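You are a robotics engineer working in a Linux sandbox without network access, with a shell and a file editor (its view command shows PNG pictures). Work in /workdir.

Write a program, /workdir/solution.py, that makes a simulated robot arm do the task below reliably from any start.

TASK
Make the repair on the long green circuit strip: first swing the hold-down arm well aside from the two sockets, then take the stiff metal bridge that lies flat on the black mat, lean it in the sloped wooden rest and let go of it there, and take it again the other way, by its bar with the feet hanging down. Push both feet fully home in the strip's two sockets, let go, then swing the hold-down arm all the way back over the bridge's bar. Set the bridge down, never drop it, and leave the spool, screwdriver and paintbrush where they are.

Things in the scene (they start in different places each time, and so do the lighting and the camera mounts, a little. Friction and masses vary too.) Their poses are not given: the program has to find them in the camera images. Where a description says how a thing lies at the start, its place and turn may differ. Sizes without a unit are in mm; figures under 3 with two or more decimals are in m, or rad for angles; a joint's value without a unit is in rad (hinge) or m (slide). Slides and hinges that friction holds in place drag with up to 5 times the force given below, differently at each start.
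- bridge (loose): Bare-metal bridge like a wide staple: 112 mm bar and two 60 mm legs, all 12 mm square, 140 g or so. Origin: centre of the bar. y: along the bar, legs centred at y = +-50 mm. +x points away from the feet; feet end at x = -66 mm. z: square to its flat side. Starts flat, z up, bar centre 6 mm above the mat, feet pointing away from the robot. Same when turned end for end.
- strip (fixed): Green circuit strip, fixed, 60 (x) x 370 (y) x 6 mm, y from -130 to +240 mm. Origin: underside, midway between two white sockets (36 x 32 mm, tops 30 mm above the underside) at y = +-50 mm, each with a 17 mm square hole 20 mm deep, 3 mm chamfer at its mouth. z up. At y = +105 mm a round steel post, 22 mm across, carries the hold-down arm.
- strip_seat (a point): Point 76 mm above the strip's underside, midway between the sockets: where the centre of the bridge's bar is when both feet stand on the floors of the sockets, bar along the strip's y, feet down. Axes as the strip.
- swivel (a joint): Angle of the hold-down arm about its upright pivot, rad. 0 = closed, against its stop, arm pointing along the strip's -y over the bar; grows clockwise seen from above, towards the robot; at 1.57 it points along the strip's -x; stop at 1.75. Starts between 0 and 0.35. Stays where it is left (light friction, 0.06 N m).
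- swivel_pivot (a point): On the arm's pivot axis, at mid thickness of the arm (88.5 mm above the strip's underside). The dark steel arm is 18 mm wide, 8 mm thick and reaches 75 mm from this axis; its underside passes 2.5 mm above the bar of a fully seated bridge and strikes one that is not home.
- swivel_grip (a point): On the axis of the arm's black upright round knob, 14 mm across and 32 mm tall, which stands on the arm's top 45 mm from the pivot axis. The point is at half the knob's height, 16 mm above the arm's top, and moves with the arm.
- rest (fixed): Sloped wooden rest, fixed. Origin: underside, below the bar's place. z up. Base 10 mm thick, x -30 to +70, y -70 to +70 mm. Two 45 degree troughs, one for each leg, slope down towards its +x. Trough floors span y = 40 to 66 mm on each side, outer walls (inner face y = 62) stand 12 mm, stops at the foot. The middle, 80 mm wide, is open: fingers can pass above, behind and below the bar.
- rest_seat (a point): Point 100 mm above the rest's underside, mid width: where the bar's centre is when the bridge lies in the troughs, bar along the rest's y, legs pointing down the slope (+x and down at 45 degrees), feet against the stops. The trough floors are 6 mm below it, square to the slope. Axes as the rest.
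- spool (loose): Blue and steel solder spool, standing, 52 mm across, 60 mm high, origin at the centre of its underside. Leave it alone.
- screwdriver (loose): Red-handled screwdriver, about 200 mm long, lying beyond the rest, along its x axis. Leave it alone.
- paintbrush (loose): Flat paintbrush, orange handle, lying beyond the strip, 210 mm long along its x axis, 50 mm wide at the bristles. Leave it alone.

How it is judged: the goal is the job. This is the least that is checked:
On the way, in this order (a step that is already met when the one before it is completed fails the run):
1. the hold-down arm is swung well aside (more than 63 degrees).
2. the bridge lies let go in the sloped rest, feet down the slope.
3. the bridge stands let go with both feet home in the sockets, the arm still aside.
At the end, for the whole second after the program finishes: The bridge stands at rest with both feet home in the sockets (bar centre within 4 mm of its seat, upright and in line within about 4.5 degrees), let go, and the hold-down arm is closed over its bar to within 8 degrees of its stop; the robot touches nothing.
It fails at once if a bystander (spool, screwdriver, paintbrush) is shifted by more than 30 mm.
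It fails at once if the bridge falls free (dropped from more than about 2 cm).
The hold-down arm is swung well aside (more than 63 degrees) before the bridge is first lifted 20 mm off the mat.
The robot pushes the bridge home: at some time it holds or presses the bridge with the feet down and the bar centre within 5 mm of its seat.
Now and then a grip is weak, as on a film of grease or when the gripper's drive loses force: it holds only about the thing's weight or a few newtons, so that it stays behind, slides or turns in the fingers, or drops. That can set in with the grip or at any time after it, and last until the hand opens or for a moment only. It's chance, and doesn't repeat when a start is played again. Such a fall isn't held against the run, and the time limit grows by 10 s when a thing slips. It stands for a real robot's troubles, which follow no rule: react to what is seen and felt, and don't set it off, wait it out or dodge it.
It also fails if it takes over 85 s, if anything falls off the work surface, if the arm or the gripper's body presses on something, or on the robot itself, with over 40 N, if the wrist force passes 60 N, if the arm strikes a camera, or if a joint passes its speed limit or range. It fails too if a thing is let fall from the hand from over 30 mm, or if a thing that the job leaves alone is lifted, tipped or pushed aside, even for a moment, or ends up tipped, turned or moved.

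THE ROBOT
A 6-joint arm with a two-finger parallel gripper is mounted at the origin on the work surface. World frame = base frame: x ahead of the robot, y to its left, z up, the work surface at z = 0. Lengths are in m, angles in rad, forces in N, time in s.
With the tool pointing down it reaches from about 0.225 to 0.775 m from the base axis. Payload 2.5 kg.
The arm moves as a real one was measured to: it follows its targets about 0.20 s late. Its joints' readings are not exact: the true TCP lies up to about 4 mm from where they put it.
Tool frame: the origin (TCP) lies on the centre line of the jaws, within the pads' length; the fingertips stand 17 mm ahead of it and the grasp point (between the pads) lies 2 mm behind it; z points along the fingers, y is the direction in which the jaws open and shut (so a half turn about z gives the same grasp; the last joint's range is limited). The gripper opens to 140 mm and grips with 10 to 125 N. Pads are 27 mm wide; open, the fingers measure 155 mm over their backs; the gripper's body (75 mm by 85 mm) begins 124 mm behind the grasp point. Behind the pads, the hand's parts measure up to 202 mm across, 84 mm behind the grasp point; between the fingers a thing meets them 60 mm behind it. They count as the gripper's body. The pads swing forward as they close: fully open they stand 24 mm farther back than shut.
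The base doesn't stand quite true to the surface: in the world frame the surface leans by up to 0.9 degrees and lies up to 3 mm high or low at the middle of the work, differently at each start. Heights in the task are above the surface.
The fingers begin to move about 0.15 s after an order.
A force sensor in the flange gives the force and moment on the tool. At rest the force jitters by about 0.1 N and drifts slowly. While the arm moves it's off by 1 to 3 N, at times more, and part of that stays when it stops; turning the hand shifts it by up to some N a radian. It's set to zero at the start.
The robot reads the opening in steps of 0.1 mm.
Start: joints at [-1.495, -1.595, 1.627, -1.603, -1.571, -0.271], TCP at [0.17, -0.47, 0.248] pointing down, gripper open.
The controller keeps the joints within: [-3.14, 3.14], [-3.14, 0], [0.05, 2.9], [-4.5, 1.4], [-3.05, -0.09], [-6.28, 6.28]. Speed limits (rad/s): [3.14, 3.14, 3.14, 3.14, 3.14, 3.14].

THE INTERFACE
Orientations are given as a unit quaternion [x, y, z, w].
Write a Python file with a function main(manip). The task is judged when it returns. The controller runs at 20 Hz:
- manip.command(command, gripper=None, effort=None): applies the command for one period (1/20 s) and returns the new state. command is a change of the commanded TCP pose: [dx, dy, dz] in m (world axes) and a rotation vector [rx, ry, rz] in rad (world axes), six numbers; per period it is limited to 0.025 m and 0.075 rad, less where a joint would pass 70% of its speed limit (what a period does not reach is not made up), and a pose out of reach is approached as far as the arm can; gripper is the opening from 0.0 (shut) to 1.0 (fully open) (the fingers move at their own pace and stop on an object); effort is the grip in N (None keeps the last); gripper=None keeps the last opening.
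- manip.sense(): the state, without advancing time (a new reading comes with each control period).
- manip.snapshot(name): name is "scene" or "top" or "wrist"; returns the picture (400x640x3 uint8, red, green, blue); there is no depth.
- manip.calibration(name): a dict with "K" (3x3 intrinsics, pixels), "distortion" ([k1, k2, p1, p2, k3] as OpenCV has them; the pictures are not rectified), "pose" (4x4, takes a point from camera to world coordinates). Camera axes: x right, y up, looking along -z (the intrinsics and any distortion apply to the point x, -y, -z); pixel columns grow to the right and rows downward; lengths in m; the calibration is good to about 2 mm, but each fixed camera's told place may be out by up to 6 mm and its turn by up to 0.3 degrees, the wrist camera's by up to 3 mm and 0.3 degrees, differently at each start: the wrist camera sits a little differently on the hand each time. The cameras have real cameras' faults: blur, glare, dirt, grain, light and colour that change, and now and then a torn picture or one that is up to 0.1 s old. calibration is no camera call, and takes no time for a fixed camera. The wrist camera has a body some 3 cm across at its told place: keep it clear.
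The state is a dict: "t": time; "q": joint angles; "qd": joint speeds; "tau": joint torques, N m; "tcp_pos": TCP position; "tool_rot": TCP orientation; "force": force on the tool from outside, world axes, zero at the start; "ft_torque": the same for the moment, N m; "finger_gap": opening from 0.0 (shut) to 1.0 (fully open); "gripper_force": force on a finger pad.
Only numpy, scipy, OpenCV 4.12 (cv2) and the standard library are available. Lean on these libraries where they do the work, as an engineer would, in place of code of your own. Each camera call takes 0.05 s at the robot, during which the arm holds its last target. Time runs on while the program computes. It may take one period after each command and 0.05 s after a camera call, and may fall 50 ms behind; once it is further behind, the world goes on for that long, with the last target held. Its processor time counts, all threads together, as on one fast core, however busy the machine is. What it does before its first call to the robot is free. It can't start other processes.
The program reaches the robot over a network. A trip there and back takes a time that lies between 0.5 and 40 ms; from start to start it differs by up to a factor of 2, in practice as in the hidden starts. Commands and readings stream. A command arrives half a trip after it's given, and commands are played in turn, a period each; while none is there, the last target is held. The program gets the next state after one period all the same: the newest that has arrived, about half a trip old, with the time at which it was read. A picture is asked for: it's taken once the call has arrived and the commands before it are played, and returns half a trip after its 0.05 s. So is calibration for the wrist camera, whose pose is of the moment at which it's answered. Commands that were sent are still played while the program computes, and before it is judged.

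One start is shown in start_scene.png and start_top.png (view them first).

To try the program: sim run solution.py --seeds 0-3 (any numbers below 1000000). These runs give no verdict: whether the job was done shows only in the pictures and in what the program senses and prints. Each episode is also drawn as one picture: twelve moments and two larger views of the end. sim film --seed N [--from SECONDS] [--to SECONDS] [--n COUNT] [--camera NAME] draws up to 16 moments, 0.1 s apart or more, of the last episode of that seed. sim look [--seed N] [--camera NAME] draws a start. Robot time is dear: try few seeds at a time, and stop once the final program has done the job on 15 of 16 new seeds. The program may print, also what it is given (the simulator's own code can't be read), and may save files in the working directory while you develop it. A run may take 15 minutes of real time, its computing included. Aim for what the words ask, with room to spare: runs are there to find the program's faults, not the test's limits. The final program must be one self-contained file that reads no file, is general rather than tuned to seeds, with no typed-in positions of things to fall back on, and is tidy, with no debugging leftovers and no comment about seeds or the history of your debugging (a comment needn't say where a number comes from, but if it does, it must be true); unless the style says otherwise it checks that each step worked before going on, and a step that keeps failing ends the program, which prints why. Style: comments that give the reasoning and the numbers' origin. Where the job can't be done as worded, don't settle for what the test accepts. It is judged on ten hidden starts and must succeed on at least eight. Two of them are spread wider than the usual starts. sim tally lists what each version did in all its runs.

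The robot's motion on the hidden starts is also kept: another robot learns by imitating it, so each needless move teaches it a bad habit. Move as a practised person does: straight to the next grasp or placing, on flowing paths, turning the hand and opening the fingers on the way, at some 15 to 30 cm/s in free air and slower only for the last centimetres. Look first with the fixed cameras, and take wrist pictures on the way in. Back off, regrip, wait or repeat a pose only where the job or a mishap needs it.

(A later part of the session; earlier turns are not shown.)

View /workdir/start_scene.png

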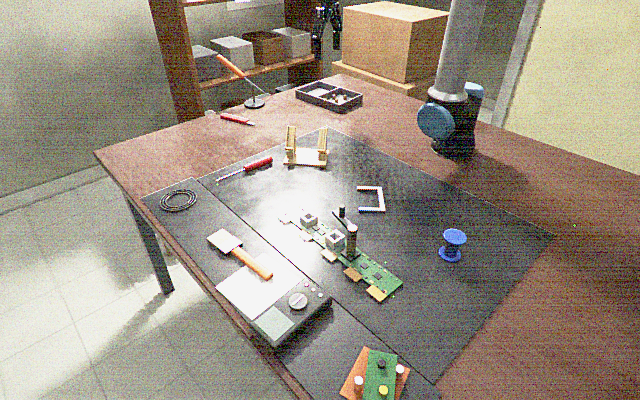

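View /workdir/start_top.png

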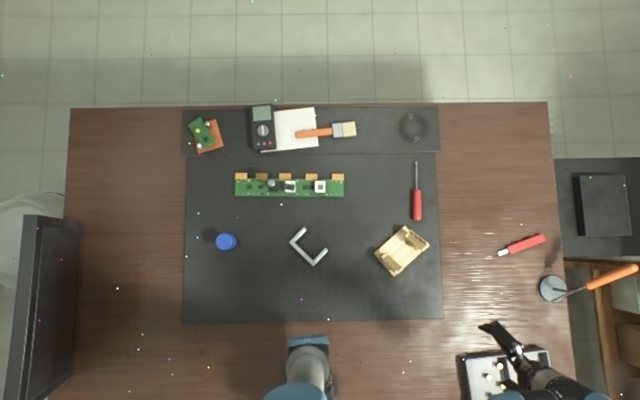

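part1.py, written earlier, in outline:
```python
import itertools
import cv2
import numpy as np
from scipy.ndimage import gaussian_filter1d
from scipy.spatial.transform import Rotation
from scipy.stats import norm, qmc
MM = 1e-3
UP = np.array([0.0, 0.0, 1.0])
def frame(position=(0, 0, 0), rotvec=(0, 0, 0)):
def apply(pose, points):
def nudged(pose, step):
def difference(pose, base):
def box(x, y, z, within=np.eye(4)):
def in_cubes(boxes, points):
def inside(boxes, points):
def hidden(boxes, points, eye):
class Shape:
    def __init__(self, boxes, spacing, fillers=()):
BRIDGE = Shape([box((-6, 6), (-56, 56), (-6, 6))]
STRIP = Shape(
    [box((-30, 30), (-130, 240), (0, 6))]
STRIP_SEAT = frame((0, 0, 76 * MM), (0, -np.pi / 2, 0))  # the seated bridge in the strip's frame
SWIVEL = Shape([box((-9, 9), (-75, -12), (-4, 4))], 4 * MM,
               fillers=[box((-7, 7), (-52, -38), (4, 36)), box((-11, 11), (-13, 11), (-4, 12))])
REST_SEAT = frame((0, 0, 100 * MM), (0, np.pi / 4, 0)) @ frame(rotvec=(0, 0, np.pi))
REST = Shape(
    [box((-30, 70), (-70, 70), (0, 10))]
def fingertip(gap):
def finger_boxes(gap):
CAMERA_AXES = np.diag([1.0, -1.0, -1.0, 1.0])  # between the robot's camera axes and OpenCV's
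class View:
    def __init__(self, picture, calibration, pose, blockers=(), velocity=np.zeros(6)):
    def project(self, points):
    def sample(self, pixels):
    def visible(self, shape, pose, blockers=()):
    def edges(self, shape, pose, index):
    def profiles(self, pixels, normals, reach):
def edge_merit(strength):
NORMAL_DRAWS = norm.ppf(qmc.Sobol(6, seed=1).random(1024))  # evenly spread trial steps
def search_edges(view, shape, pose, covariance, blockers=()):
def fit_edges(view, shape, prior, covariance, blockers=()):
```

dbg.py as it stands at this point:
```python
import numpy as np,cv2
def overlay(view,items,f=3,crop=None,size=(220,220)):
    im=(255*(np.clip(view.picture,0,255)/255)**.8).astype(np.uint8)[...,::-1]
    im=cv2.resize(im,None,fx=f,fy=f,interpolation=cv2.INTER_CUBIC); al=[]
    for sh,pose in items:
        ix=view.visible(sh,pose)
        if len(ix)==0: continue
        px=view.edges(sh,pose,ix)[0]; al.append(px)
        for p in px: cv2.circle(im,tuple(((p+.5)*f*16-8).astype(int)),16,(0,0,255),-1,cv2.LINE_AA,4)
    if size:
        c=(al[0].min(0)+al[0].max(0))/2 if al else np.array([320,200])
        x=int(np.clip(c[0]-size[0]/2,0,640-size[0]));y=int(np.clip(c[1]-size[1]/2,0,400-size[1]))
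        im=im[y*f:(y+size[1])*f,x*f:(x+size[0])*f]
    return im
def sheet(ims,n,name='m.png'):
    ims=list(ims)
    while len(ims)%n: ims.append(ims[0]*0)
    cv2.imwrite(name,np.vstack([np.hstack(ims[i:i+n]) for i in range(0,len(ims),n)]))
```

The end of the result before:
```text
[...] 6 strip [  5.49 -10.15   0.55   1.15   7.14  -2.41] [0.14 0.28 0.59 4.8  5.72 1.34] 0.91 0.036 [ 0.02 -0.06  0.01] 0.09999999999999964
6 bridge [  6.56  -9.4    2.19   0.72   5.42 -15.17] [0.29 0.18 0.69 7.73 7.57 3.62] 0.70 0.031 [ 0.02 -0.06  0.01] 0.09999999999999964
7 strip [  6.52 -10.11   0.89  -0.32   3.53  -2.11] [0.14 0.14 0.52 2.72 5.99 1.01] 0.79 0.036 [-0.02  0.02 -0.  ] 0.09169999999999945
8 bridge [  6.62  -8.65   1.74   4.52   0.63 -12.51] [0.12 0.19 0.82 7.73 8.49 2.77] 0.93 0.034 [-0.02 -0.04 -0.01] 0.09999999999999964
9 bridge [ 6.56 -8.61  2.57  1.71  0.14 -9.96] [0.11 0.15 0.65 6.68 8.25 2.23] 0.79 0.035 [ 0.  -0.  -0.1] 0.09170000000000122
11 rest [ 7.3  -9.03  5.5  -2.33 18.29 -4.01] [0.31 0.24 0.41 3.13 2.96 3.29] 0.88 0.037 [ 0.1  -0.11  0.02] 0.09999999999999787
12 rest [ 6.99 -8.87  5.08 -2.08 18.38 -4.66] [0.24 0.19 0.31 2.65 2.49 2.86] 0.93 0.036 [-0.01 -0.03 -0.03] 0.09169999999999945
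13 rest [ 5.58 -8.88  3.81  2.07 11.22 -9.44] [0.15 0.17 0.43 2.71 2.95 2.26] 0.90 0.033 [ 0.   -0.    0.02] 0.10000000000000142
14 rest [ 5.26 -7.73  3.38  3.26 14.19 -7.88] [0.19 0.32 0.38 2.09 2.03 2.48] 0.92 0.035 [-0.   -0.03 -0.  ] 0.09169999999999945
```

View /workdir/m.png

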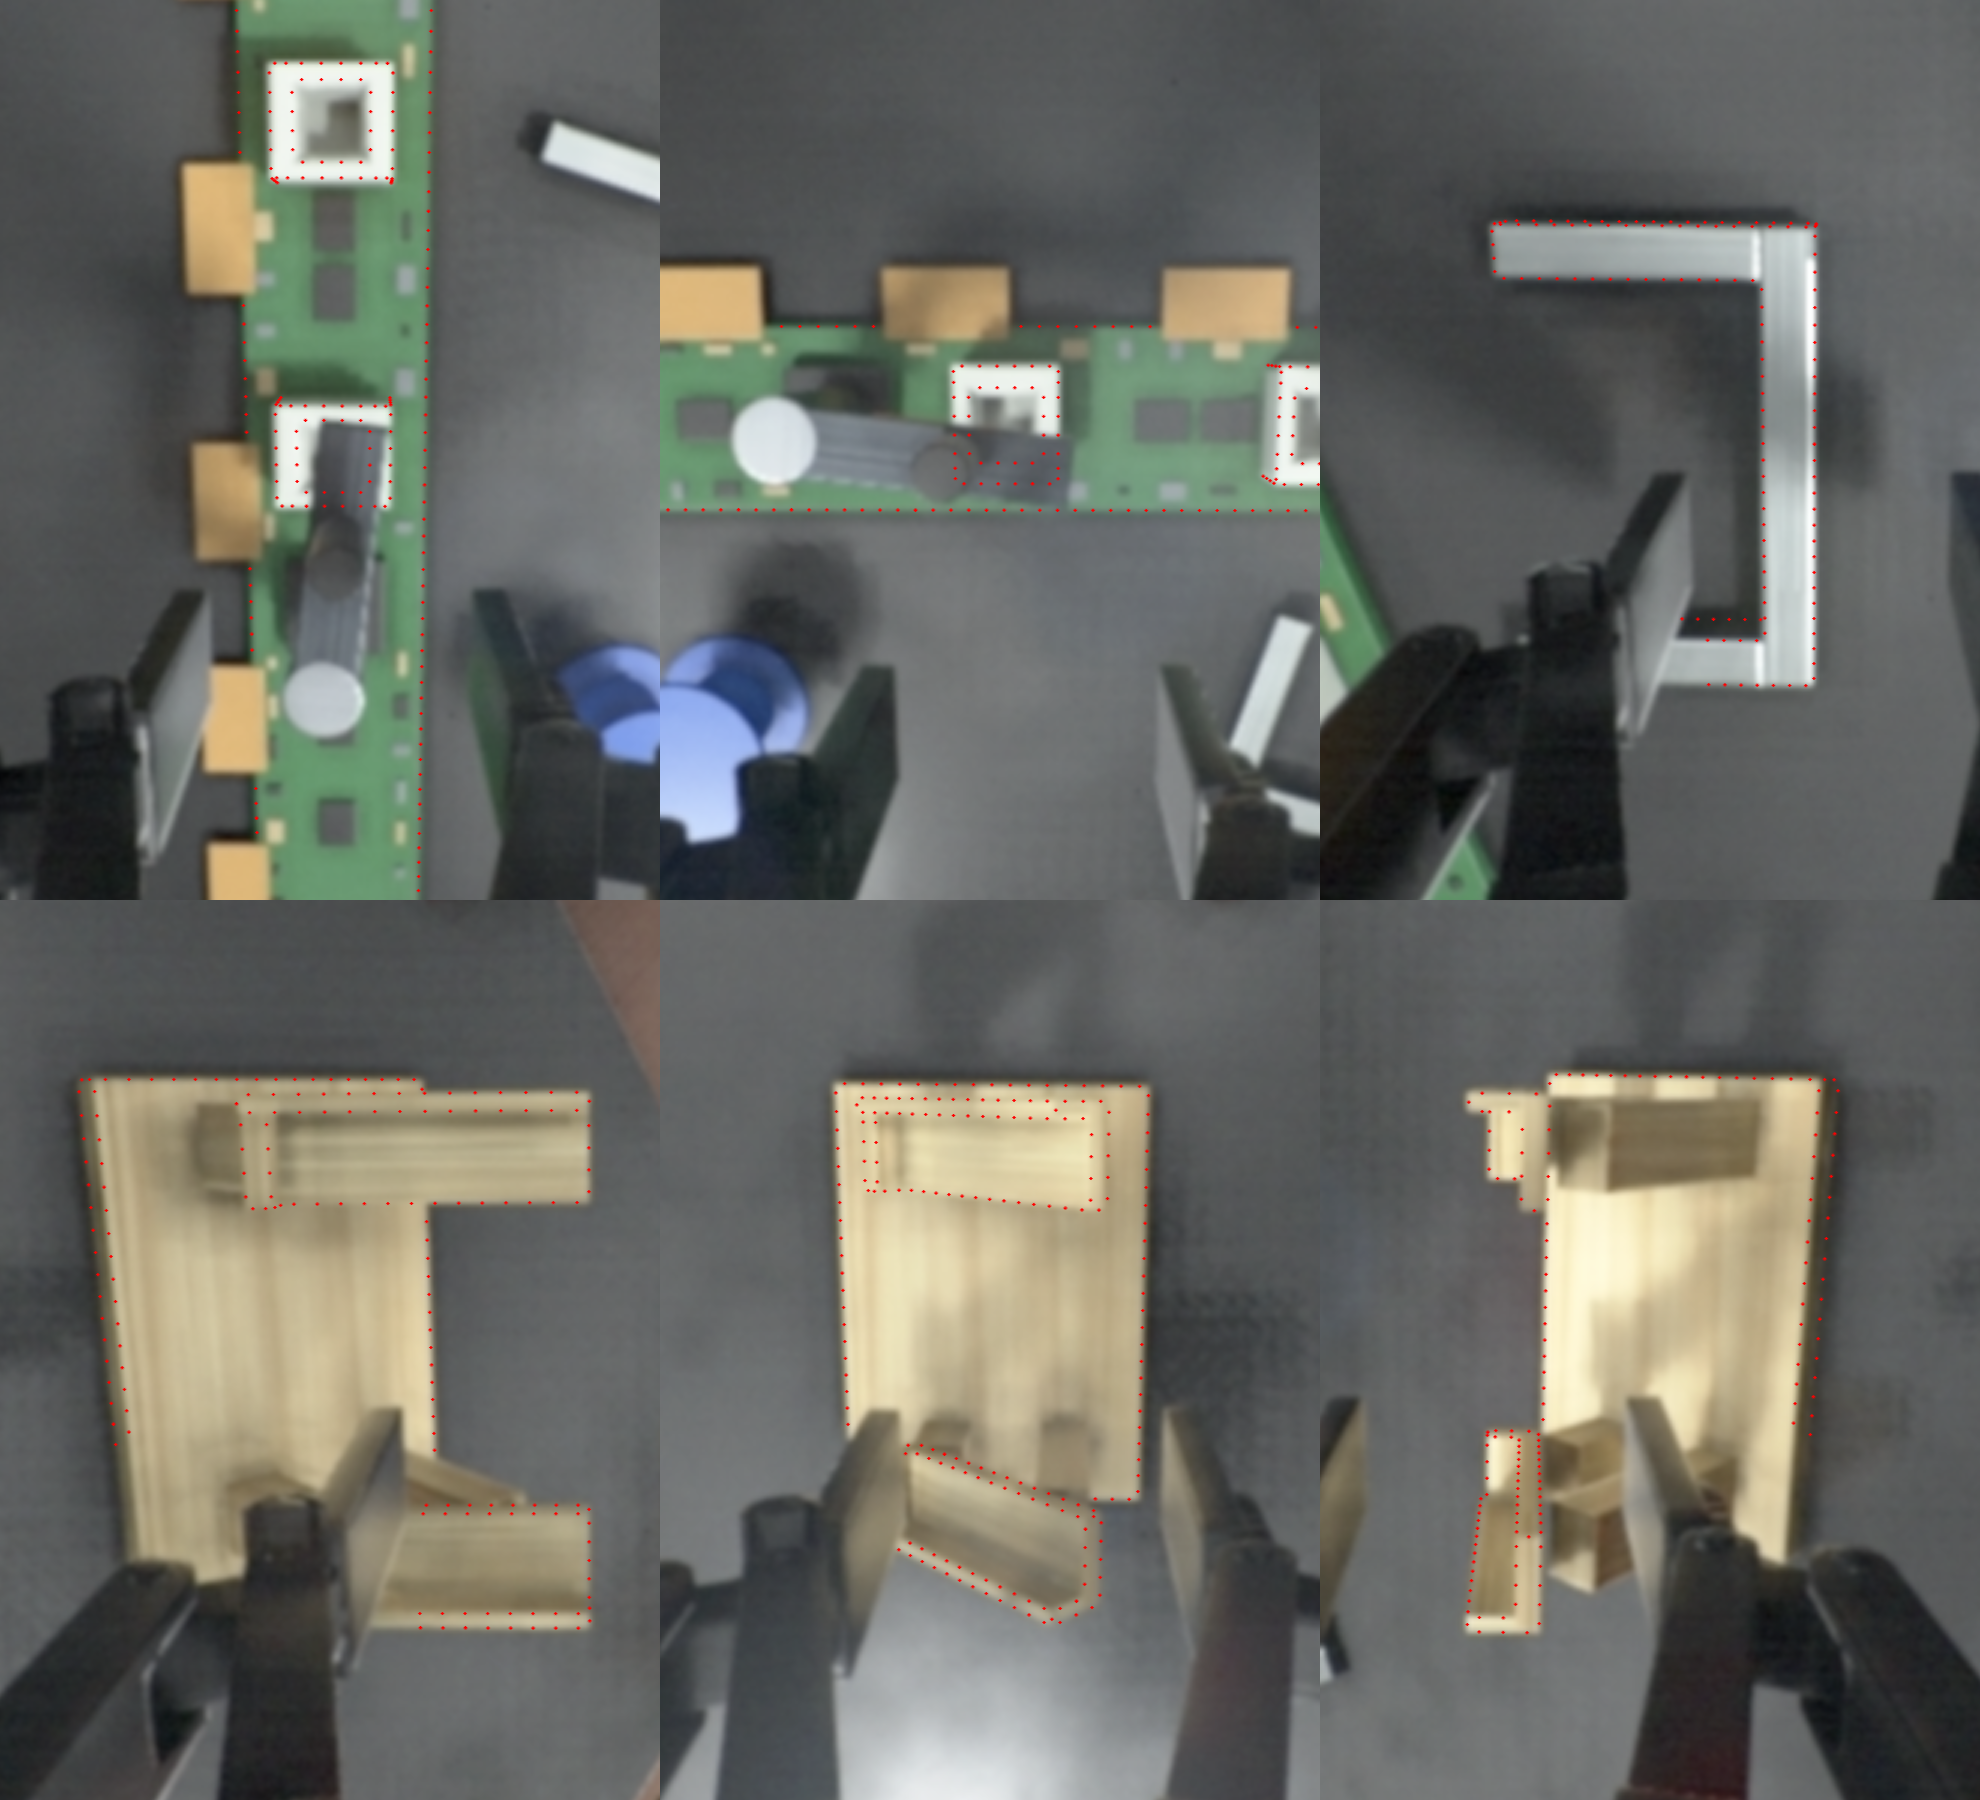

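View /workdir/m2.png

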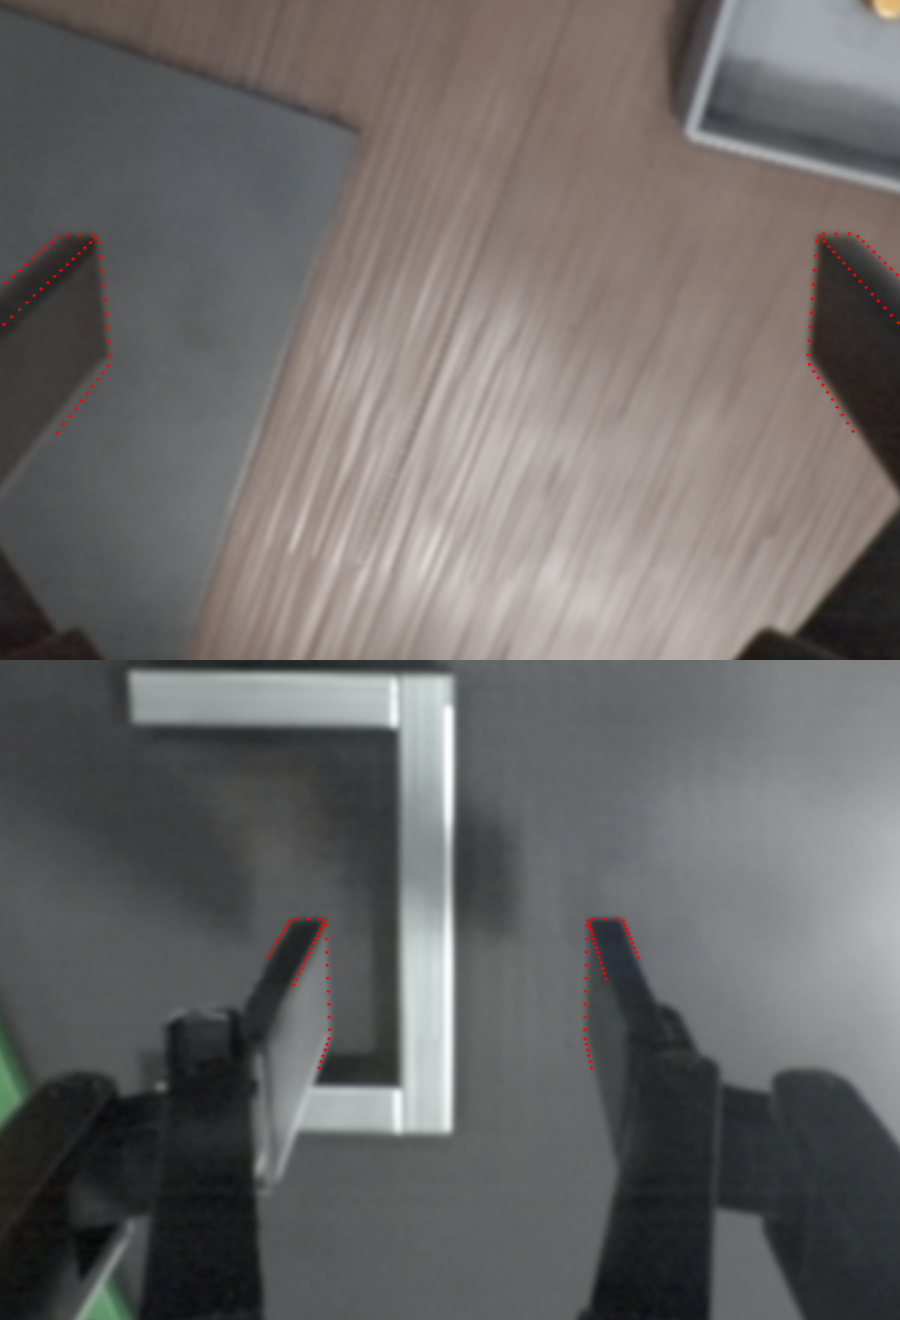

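```bash
cd /workdir; mkdir -p looks; time (for s in $(seq 100 139); do f=$(sim look --seed $s --camera top | awk '{print $2}'); mv $f looks/top_$s.png; done)
cat >> part1.py <<'E'


def outline_matches(view, shape, colour, height, cell, yaws, count):
    """Level poses where the shape's outline from above best matches the picture, best first.

    The picture is laid flat on the plane the thing's top lies in, over the arm's whole reach,
    and correlated with the outline; `colour` weighs R, G and B so that the thing stands out.
    """
    xs, ys = np.arange(0.1, 0.85, cell), np.arange(-0.65, 0.65, cell)
    coarse = np.stack(np.meshgrid(xs[::4], ys[::4], height, indexing="ij"), -1)[:, :, 0]
    pixels = view.project(coarse.reshape(-1, 3))[0].reshape(len(coarse), -1, 2)
    rows, columns = np.mgrid[:len(xs), :len(ys)].astype(np.float32) / 4
    pixels = cv2.remap(pixels, columns, rows, cv2.INTER_LINEAR, borderMode=cv2.BORDER_REPLICATE)
    flat = view.sample(pixels) @ np.float32(colour)
    flat -= flat.mean()

    middle = (shape.points.min(0) + shape.points.max(0)) / 2 * (1, 1, 0)
    half = int(np.linalg.norm((shape.points - middle)[:, :2], axis=1).max() / cell) + 5
    ticks = np.arange(-half, half + 1) * cell
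    grid = np.stack(np.meshgrid(ticks, ticks, 2 * MM, indexing="ij"), -1).reshape(-1, 3) + middle
    body = inside(shape.boxes, grid).reshape(len(ticks), -1).astype(np.float32)
    region = cv2.dilate(body, np.ones((7, 7)))
    scores = []
    for yaw in yaws:
        turn = cv2.getRotationMatrix2D((half, half), np.degrees(yaw), 1)
        weights, outline = (cv2.warpAffine(a, turn, body.shape) for a in (region, body))
        weights /= weights.sum()
        outline -= (outline * weights).sum()
        kernel = weights * outline / np.sqrt((weights * outline ** 2).sum())
        variance = cv2.filter2D(flat ** 2, -1, weights) - cv2.filter2D(flat, -1, weights) ** 2
        # The added variance keeps faint blotches on the mat from matching.
        scores.append(cv2.filter2D(flat, -1, kernel) / np.sqrt(np.abs(variance) + 6.0 ** 2))
    scores = np.array(scores)
    best = scores.max(0)
    matches = []
    for _ in range(count):
        _, score, _, (j, i) = cv2.minMaxLoc(best)
        pose = frame((xs[i], ys[j], 0), UP * yaws[scores[:, i, j].argmax()]) @ frame(-middle)
        matches.append((score, pose))
        cv2.circle(best, (j, i), int(0.03 / cell), -1, cv2.FILLED)
    return matches
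E
cat > t5.py <<'E'
from part1 import *
from dbg import *
import pickle,time,glob
np.set_printoptions(precision=2,suppress=True,linewidth=200)
L,P,F=pickle.load(open('data/explore.pkl','rb'))
cal=F['top'][0];d=np.radians;ims=[]
for f in sorted(glob.glob('looks/top*')):
    v=View(cv2.imread(f)[...,::-1],cal,cal['pose']); it=[];o=f[10:13]
    for sh,col,h,cell,yaws,z in((STRIP,(-.8,1,-.2),.006,.008,d(np.arange(-60,61,4)),0),(REST,(.7,.7,-1),.01,.008,d(np.arange(0,180,10)),0),(BRIDGE,(.3,.4,.3),.012,.004,d(np.arange(0,360,10)),.006)):
        t0=time.process_time();m=outline_matches(v,sh,col,h,cell,yaws,2);t1=time.process_time()
        p0=m[0][1];p0[2,3]=z
        p,C,su=fit_edges(v,sh,p0,spread(6,1,.3,4))
        o+=' | %.2f %.2f su %.2f %3.0fms (%.2f %.2f %4.0f)'%(m[0][0],m[1][0],su,(t1-t0)*1e3,p[0,3],p[1,3],np.degrees(np.arctan2(p[1,0],p[0,0])))
        if sh is REST:
            o+=' flip %.2f'%fit_edges(v,sh,p0@frame((.04,0,0),(0,0,np.pi)),spread(6,1,.3,4))[2]
        it.append((sh,p))
    print(o); ims.append(overlay(v,it,f=2,size=None)[260:600,340:940][::,::])
sheet([cv2.resize(i,None,fx=.65,fy=.65,interpolation=cv2.INTER_AREA) for i in ims],5)
E
export OPENBLAS_NUM_THREADS=1; python3 t5.py
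```

View /workdir/m.png

```text
100 | 0.63 0.58 su 0.90 168ms (0.63 -0.01  -10) | 0.89 0.72 su 0.76  71ms (0.53 -0.24   66) flip 0.74 | 0.78 0.46 su 1.00 436ms (0.46 0.03  157)
101 | 0.58 0.55 su 0.86 123ms (0.63 0.08    0) | 0.88 0.76 su 0.72  60ms (0.60 -0.20   72) flip 0.68 | 0.81 0.53 su 1.00 349ms (0.45 -0.02 -171)
102 | 0.55 0.50 su 0.77 126ms (0.65 0.19   -4) | 0.93 0.70 su 0.83  58ms (0.43 -0.30   60) flip 0.72 | 0.82 0.54 su 1.00 359ms (0.51 -0.04  143)
103 | 0.70 0.59 su 0.87 137ms (0.73 0.12    8) | 0.93 0.69 su 0.82  77ms (0.48 -0.16   95) flip 0.78 | 0.75 0.45 su 1.00 476ms (0.59 -0.02  168)
104 | 0.60 0.58 su 0.87 133ms (0.66 0.04  -10) | 0.85 0.68 su 0.74  54ms (0.39 -0.33   44) flip 0.67 | 0.83 0.52 su 0.99 356ms (0.44 0.10 -161)
105 | 0.55 0.48 su 0.84 114ms (0.71 0.02   -2) | 0.85 0.65 su 0.82  58ms (0.50 -0.37   72) flip 0.64 | 0.77 0.50 su 0.99 353ms (0.48 0.04 -172)
106 | 0.57 0.56 su 0.86 126ms (0.67 0.06   -0) | 0.87 0.74 su 0.76  56ms (0.64 -0.34   67) flip 0.60 | 0.79 0.50 su 1.00 364ms (0.53 0.07  154)
107 | 0.62 0.55 su 0.88 128ms (0.72 -0.00    5) | 0.92 0.72 su 0.87  54ms (0.42 -0.22   72) flip 0.85 | 0.78 0.53 su 0.99 363ms (0.57 0.09  145)
108 | 0.52 0.50 su 0.87 122ms (0.68 0.02   -6) | 0.89 0.70 su 0.75  60ms (0.39 -0.26   63) flip 0.73 | 0.82 0.51 su 1.00 412ms (0.53 0.03  158)
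109 | 0.63 0.58 su 0.86 165ms (0.62 -0.01   -6) | 0.88 0.69 su 0.74  74ms (0.58 -0.28   91) flip 0.62 | 0.73 0.48 su 1.00 440ms (0.41 0.18  175)
110 | 0.56 0.53 su 0.86 193ms (0.70 -0.04   -1) | 0.93 0.70 su 0.85  81ms (0.54 -0.14  111) flip 0.86 | 0.79 0.52 su 1.00 453ms (0.43 0.11  167)
111 | 0.59 0.57 su 0.88 164ms (0.64 -0.02    3) | 0.87 0.74 su 0.83  72ms (0.59 -0.29   69) flip 0.68 | 0.76 0.49 su 0.98 470ms (0.50 -0.09 -176)
112 | 0.54 0.53 su 0.85 172ms (0.67 0.10  -13) | 0.89 0.68 su 0.87  78ms (0.60 -0.22   76) flip 0.66 | 0.81 0.52 su 1.00 477ms (0.52 -0.01  169)
113 | 0.60 0.55 su 0.89 178ms (0.70 -0.00    2) | 0.89 0.74 su 0.80  78ms (0.51 -0.30   67) flip 0.71 | 0.78 0.49 su 0.98 469ms (0.54 0.16 -173)
114 | 0.55 0.55 su 0.81 175ms (0.66 -0.07    2) | 0.85 0.69 su 0.77  83ms (0.59 -0.37   73) flip 0.58 | 0.83 0.53 su 1.00 464ms (0.46 -0.13  149)
115 | 0.48 0.44 su 0.81 163ms (0.68 0.19    7) | 0.86 0.67 su 0.80  74ms (0.54 -0.31   61) flip 0.64 | 0.81 0.53 su 1.00 471ms (0.47 -0.05  142)
116 | 0.47 0.47 su 0.59 171ms (0.60 0.10   11) | 0.87 0.73 su 0.77  75ms (0.57 -0.26   66) flip 0.68 | 0.61 0.38 su 0.97 484ms (0.44 0.13 -175)
117 | 0.58 0.56 su 0.83 166ms (0.66 -0.09   -4) | 0.88 0.72 su 0.86  82ms (0.42 -0.17   99) flip 0.85 | 0.76 0.52 su 0.98 457ms (0.53 0.10 -164)
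118 | 0.66 0.56 su 0.87 158ms (0.69 -0.02   -6) | 0.88 0.65 su 0.75  74ms (0.46 -0.24   95) flip 0.61 | 0.72 0.47 su 1.00 441ms (0.54 0.05 -144)
119 | 0.66 0.58 su 0.89 169ms (0.69 -0.02   -9) | 0.83 0.70 su 0.76  76ms (0.55 -0.29   55) flip 0.59 | 0.77 0.49 su 0.99 448ms (0.55 0.19 -150)
120 | 0.65 0.59 su 0.89 158ms (0.62 0.15    3) | 0.87 0.73 su 0.77  70ms (0.58 -0.28   64) flip 0.67 | 0.75 0.43 su 0.97 438ms (0.48 0.12 -156)
121 | 0.55 0.52 su 0.92 158ms (0.65 0.01    1) | 0.91 0.71 su 0.78  70ms (0.45 -0.29   66) flip 0.63 | 0.79 0.51 su 1.00 454ms (0.48 -0.09 -158)
122 | 0.53 0.52 su 0.87 164ms (0.62 0.02   -7) | 0.87 0.69 su 0.77  79ms (0.57 -0.29   40) flip 0.60 | 0.77 0.49 su 1.00 443ms (0.45 0.05  176)
123 | 0.57 0.56 su 0.84 165ms (0.66 -0.05   -9) | 0.88 0.67 su 0.83  73ms (0.57 -0.28   67) flip 0.62 | 0.85 0.50 su 1.00 483ms (0.51 0.04  171)
124 | 0.59 0.55 su 0.65 170ms (0.66 0.17    5) | 0.90 0.72 su 0.70  80ms (0.62 -0.16   85) flip 0.63 | 0.80 0.54 su 0.99 476ms (0.52 0.08 -170)
125 | 0.54 0.51 su 0.89 157ms (0.65 0.16   -7) | 0.90 0.68 su 0.83  70ms (0.47 -0.29   62) flip 0.70 | 0.74 0.51 su 1.00 438ms (0.52 -0.03 -156)
126 | 0.60 0.54 su 0.73 156ms (0.69 0.04   11) | 0.93 0.69 su 0.78  70ms (0.42 -0.21   83) flip 0.77 | 0.72 0.49 su 1.00 427ms (0.50 0.10 -176)
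127 | 0.51 0.49 su 0.53 162ms (0.62 0.20    8) | 0.88 0.62 su 0.76  72ms (0.50 -0.30   89) flip 0.68 | 0.81 0.53 su 1.00 461ms (0.50 -0.07  162)
128 | 0.61 0.57 su 0.83 164ms (0.66 0.18   -3) | 0.91 0.69 su 0.84  71ms (0.50 -0.20   90) flip 0.85 | 0.81 0.51 su 1.00 452ms (0.43 0.15 -170)
129 | 0.64 0.60 su 0.93 157ms (0.70 0.05    9) | 0.85 0.74 su 0.80  74ms (0.61 -0.34   60) flip 0.66 | 0.78 0.51 su 0.98 448ms (0.54 0.05 -124)
130 | 0.63 0.57 su 0.86 172ms (0.65 0.03   -4) | 0.91 0.77 su 0.66  77ms (0.46 -0.16   65) flip 0.63 | 0.79 0.50 su 1.00 471ms (0.43 0.03 -146)
131 | 0.64 0.59 su 0.87 167ms (0.67 0.08  -10) | 0.90 0.70 su 0.80  73ms (0.55 -0.15   85) flip 0.80 | 0.80 0.54 su 0.98 451ms (0.50 0.06  174)
132 | 0.59 0.54 su 0.77 162ms (0.60 0.10    9) | 0.90 0.64 su 0.74  74ms (0.51 -0.26   97) flip 0.71 | 0.77 0.54 su 1.00 442ms (0.43 -0.09 -168)
133 | 0.57 0.52 su 0.83 170ms (0.64 0.07    1) | 0.90 0.71 su 0.76  75ms (0.52 -0.23   88) flip 0.60 | 0.81 0.51 su 0.99 448ms (0.51 -0.06 -161)
134 | 0.56 0.53 su 0.91 167ms (0.65 0.14    6) | 0.85 0.67 su 0.86  79ms (0.52 -0.30   52) flip 0.70 | 0.84 0.52 su 1.00 465ms (0.50 -0.04  162)
135 | 0.65 0.60 su 0.82 176ms (0.68 0.09   11) | 0.89 0.76 su 0.82  74ms (0.39 -0.22   91) flip 0.72 | 0.78 0.47 su 1.00 501ms (0.46 -0.04  148)
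136 | 0.64 0.59 su 0.89 172ms (0.71 -0.07   -4) | 0.90 0.67 su 0.75  75ms (0.48 -0.31   77) flip 0.70 | 0.80 0.47 su 1.00 461ms (0.53 -0.01  162)
137 | 0.59 0.56 su 0.81 172ms (0.68 -0.08    3) | 0.92 0.66 su 0.78  79ms (0.47 -0.30   68) flip 0.68 | 0.83 0.52 su 0.98 481ms (0.46 0.09 -131)
138 | 0.60 0.57 su 0.82 169ms (0.68 0.02   10) | 0.92 0.84 su 0.75  79ms (0.51 -0.17   86) flip 0.71 | 0.84 0.55 su 1.00 482ms (0.44 0.15  171)
139 | 0.58 0.55 su 0.91 170ms (0.67 -0.01  -13) | 0.92 0.63 su 0.79  79ms (0.43 -0.16   83) flip 0.80 | 0.77 0.50 su 1.00 495ms (0.48 0.11  136)

real	2m45.126s
user	0m1.917s
sys	0m0.673s
```

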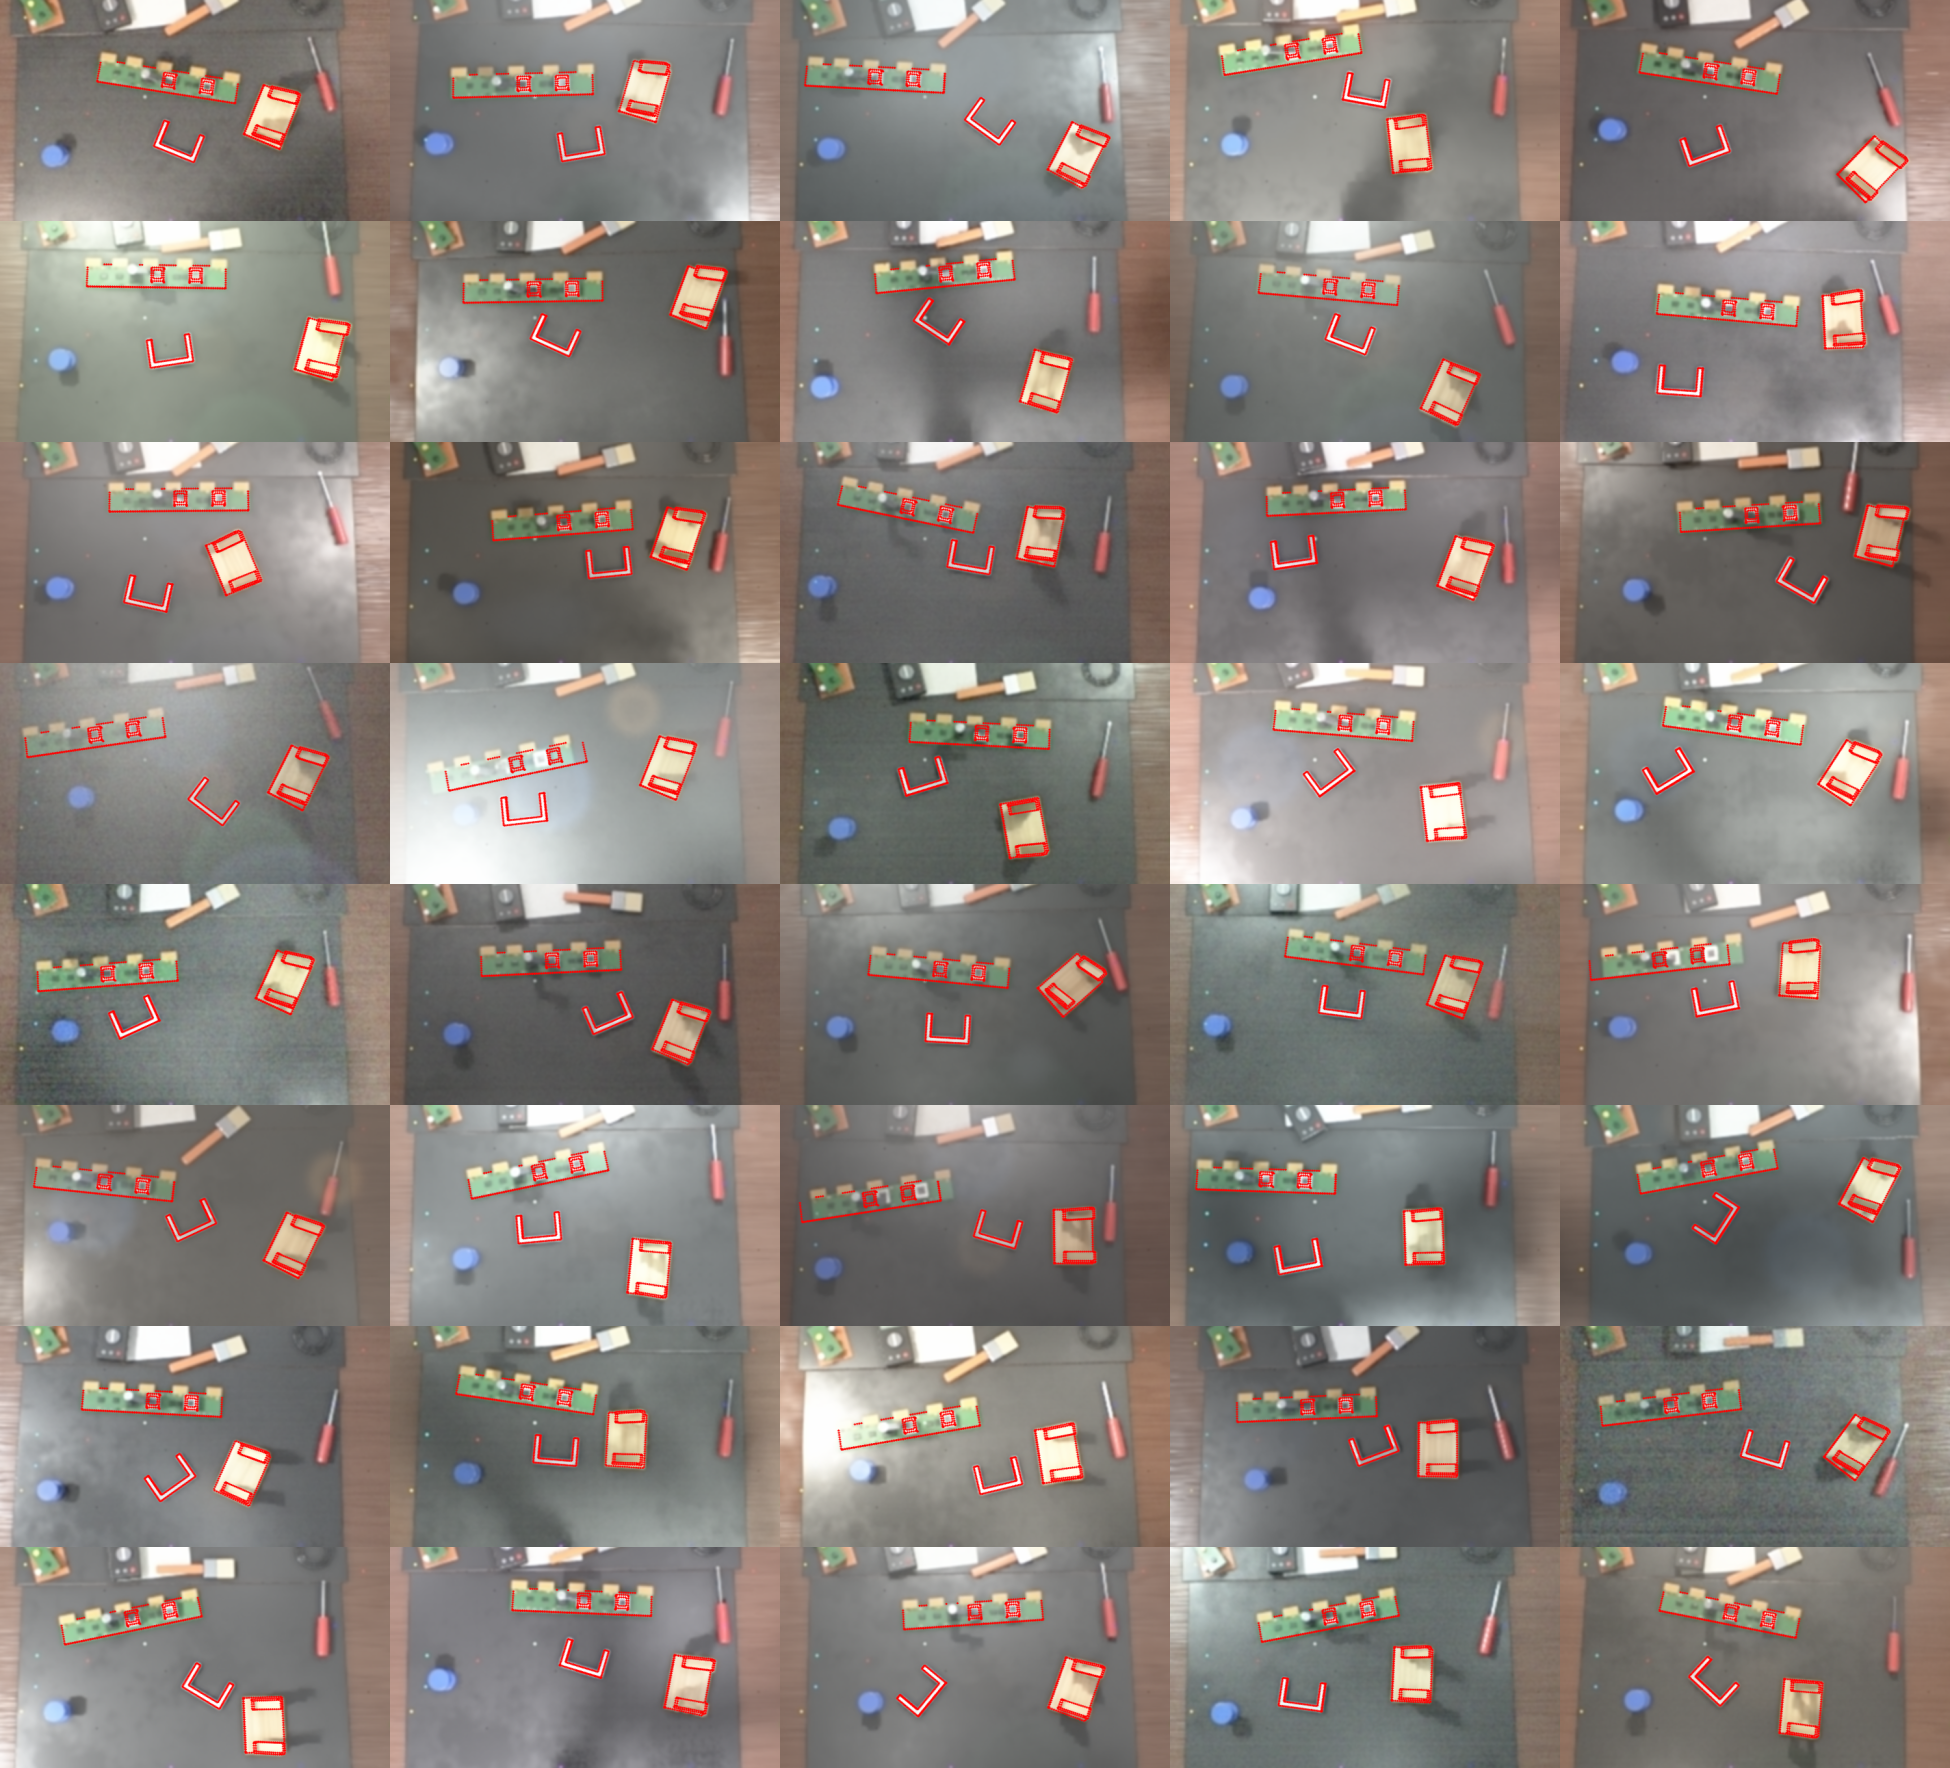

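```bash
cd /workdir; cat > t6.py <<'E'
from part1 import *
import pickle
L,P,F=pickle.load(open('data/explore.pkl','rb'))
def tp(s): return frame(s['tcp_pos'],Rotation.from_quat(s['tool_rot']).as_rotvec())
cal=P[0][4]; mount=frame((.0022,.0018,.0005))@np.linalg.inv(tp(P[0][3]))@cal['pose']
out=[]
for i,z in ((7,.007),(2,.007),(7,.1),(2,.1)):
    v=View(P[i][1],cal,tp(P[i][3])@mount)
    p=fit_edges(v,STRIP,frame((.598,.175,0),(0,0,.183)),spread(3,3,.5,1))[0]
    X,Y=np.meshgrid(.06-np.arange(440)*.00025,.25-np.arange(1560)*.00025,indexing='ij')
    px=v.project(apply(p,np.stack([X,Y,0*X+z],-1).reshape(-1,3)))[0].reshape(440,1560,2)
    im=np.ascontiguousarray(v.sample(px).astype(np.uint8)[...,::-1])
    for y in range(-130,251,10): cv2.line(im,((250-y)*4,0),((250-y)*4,30 if y%50 else 440),(0,0,255),1)
    for x in range(-40,61,10): cv2.line(im,(0,(60-x)*4),(30 if x else 1560,(60-x)*4),(0,0,255),1)
    out.append(im)
cv2.imwrite('m.png',np.vstack(out))
E
python3 t6.py
```

View /workdir/m.png

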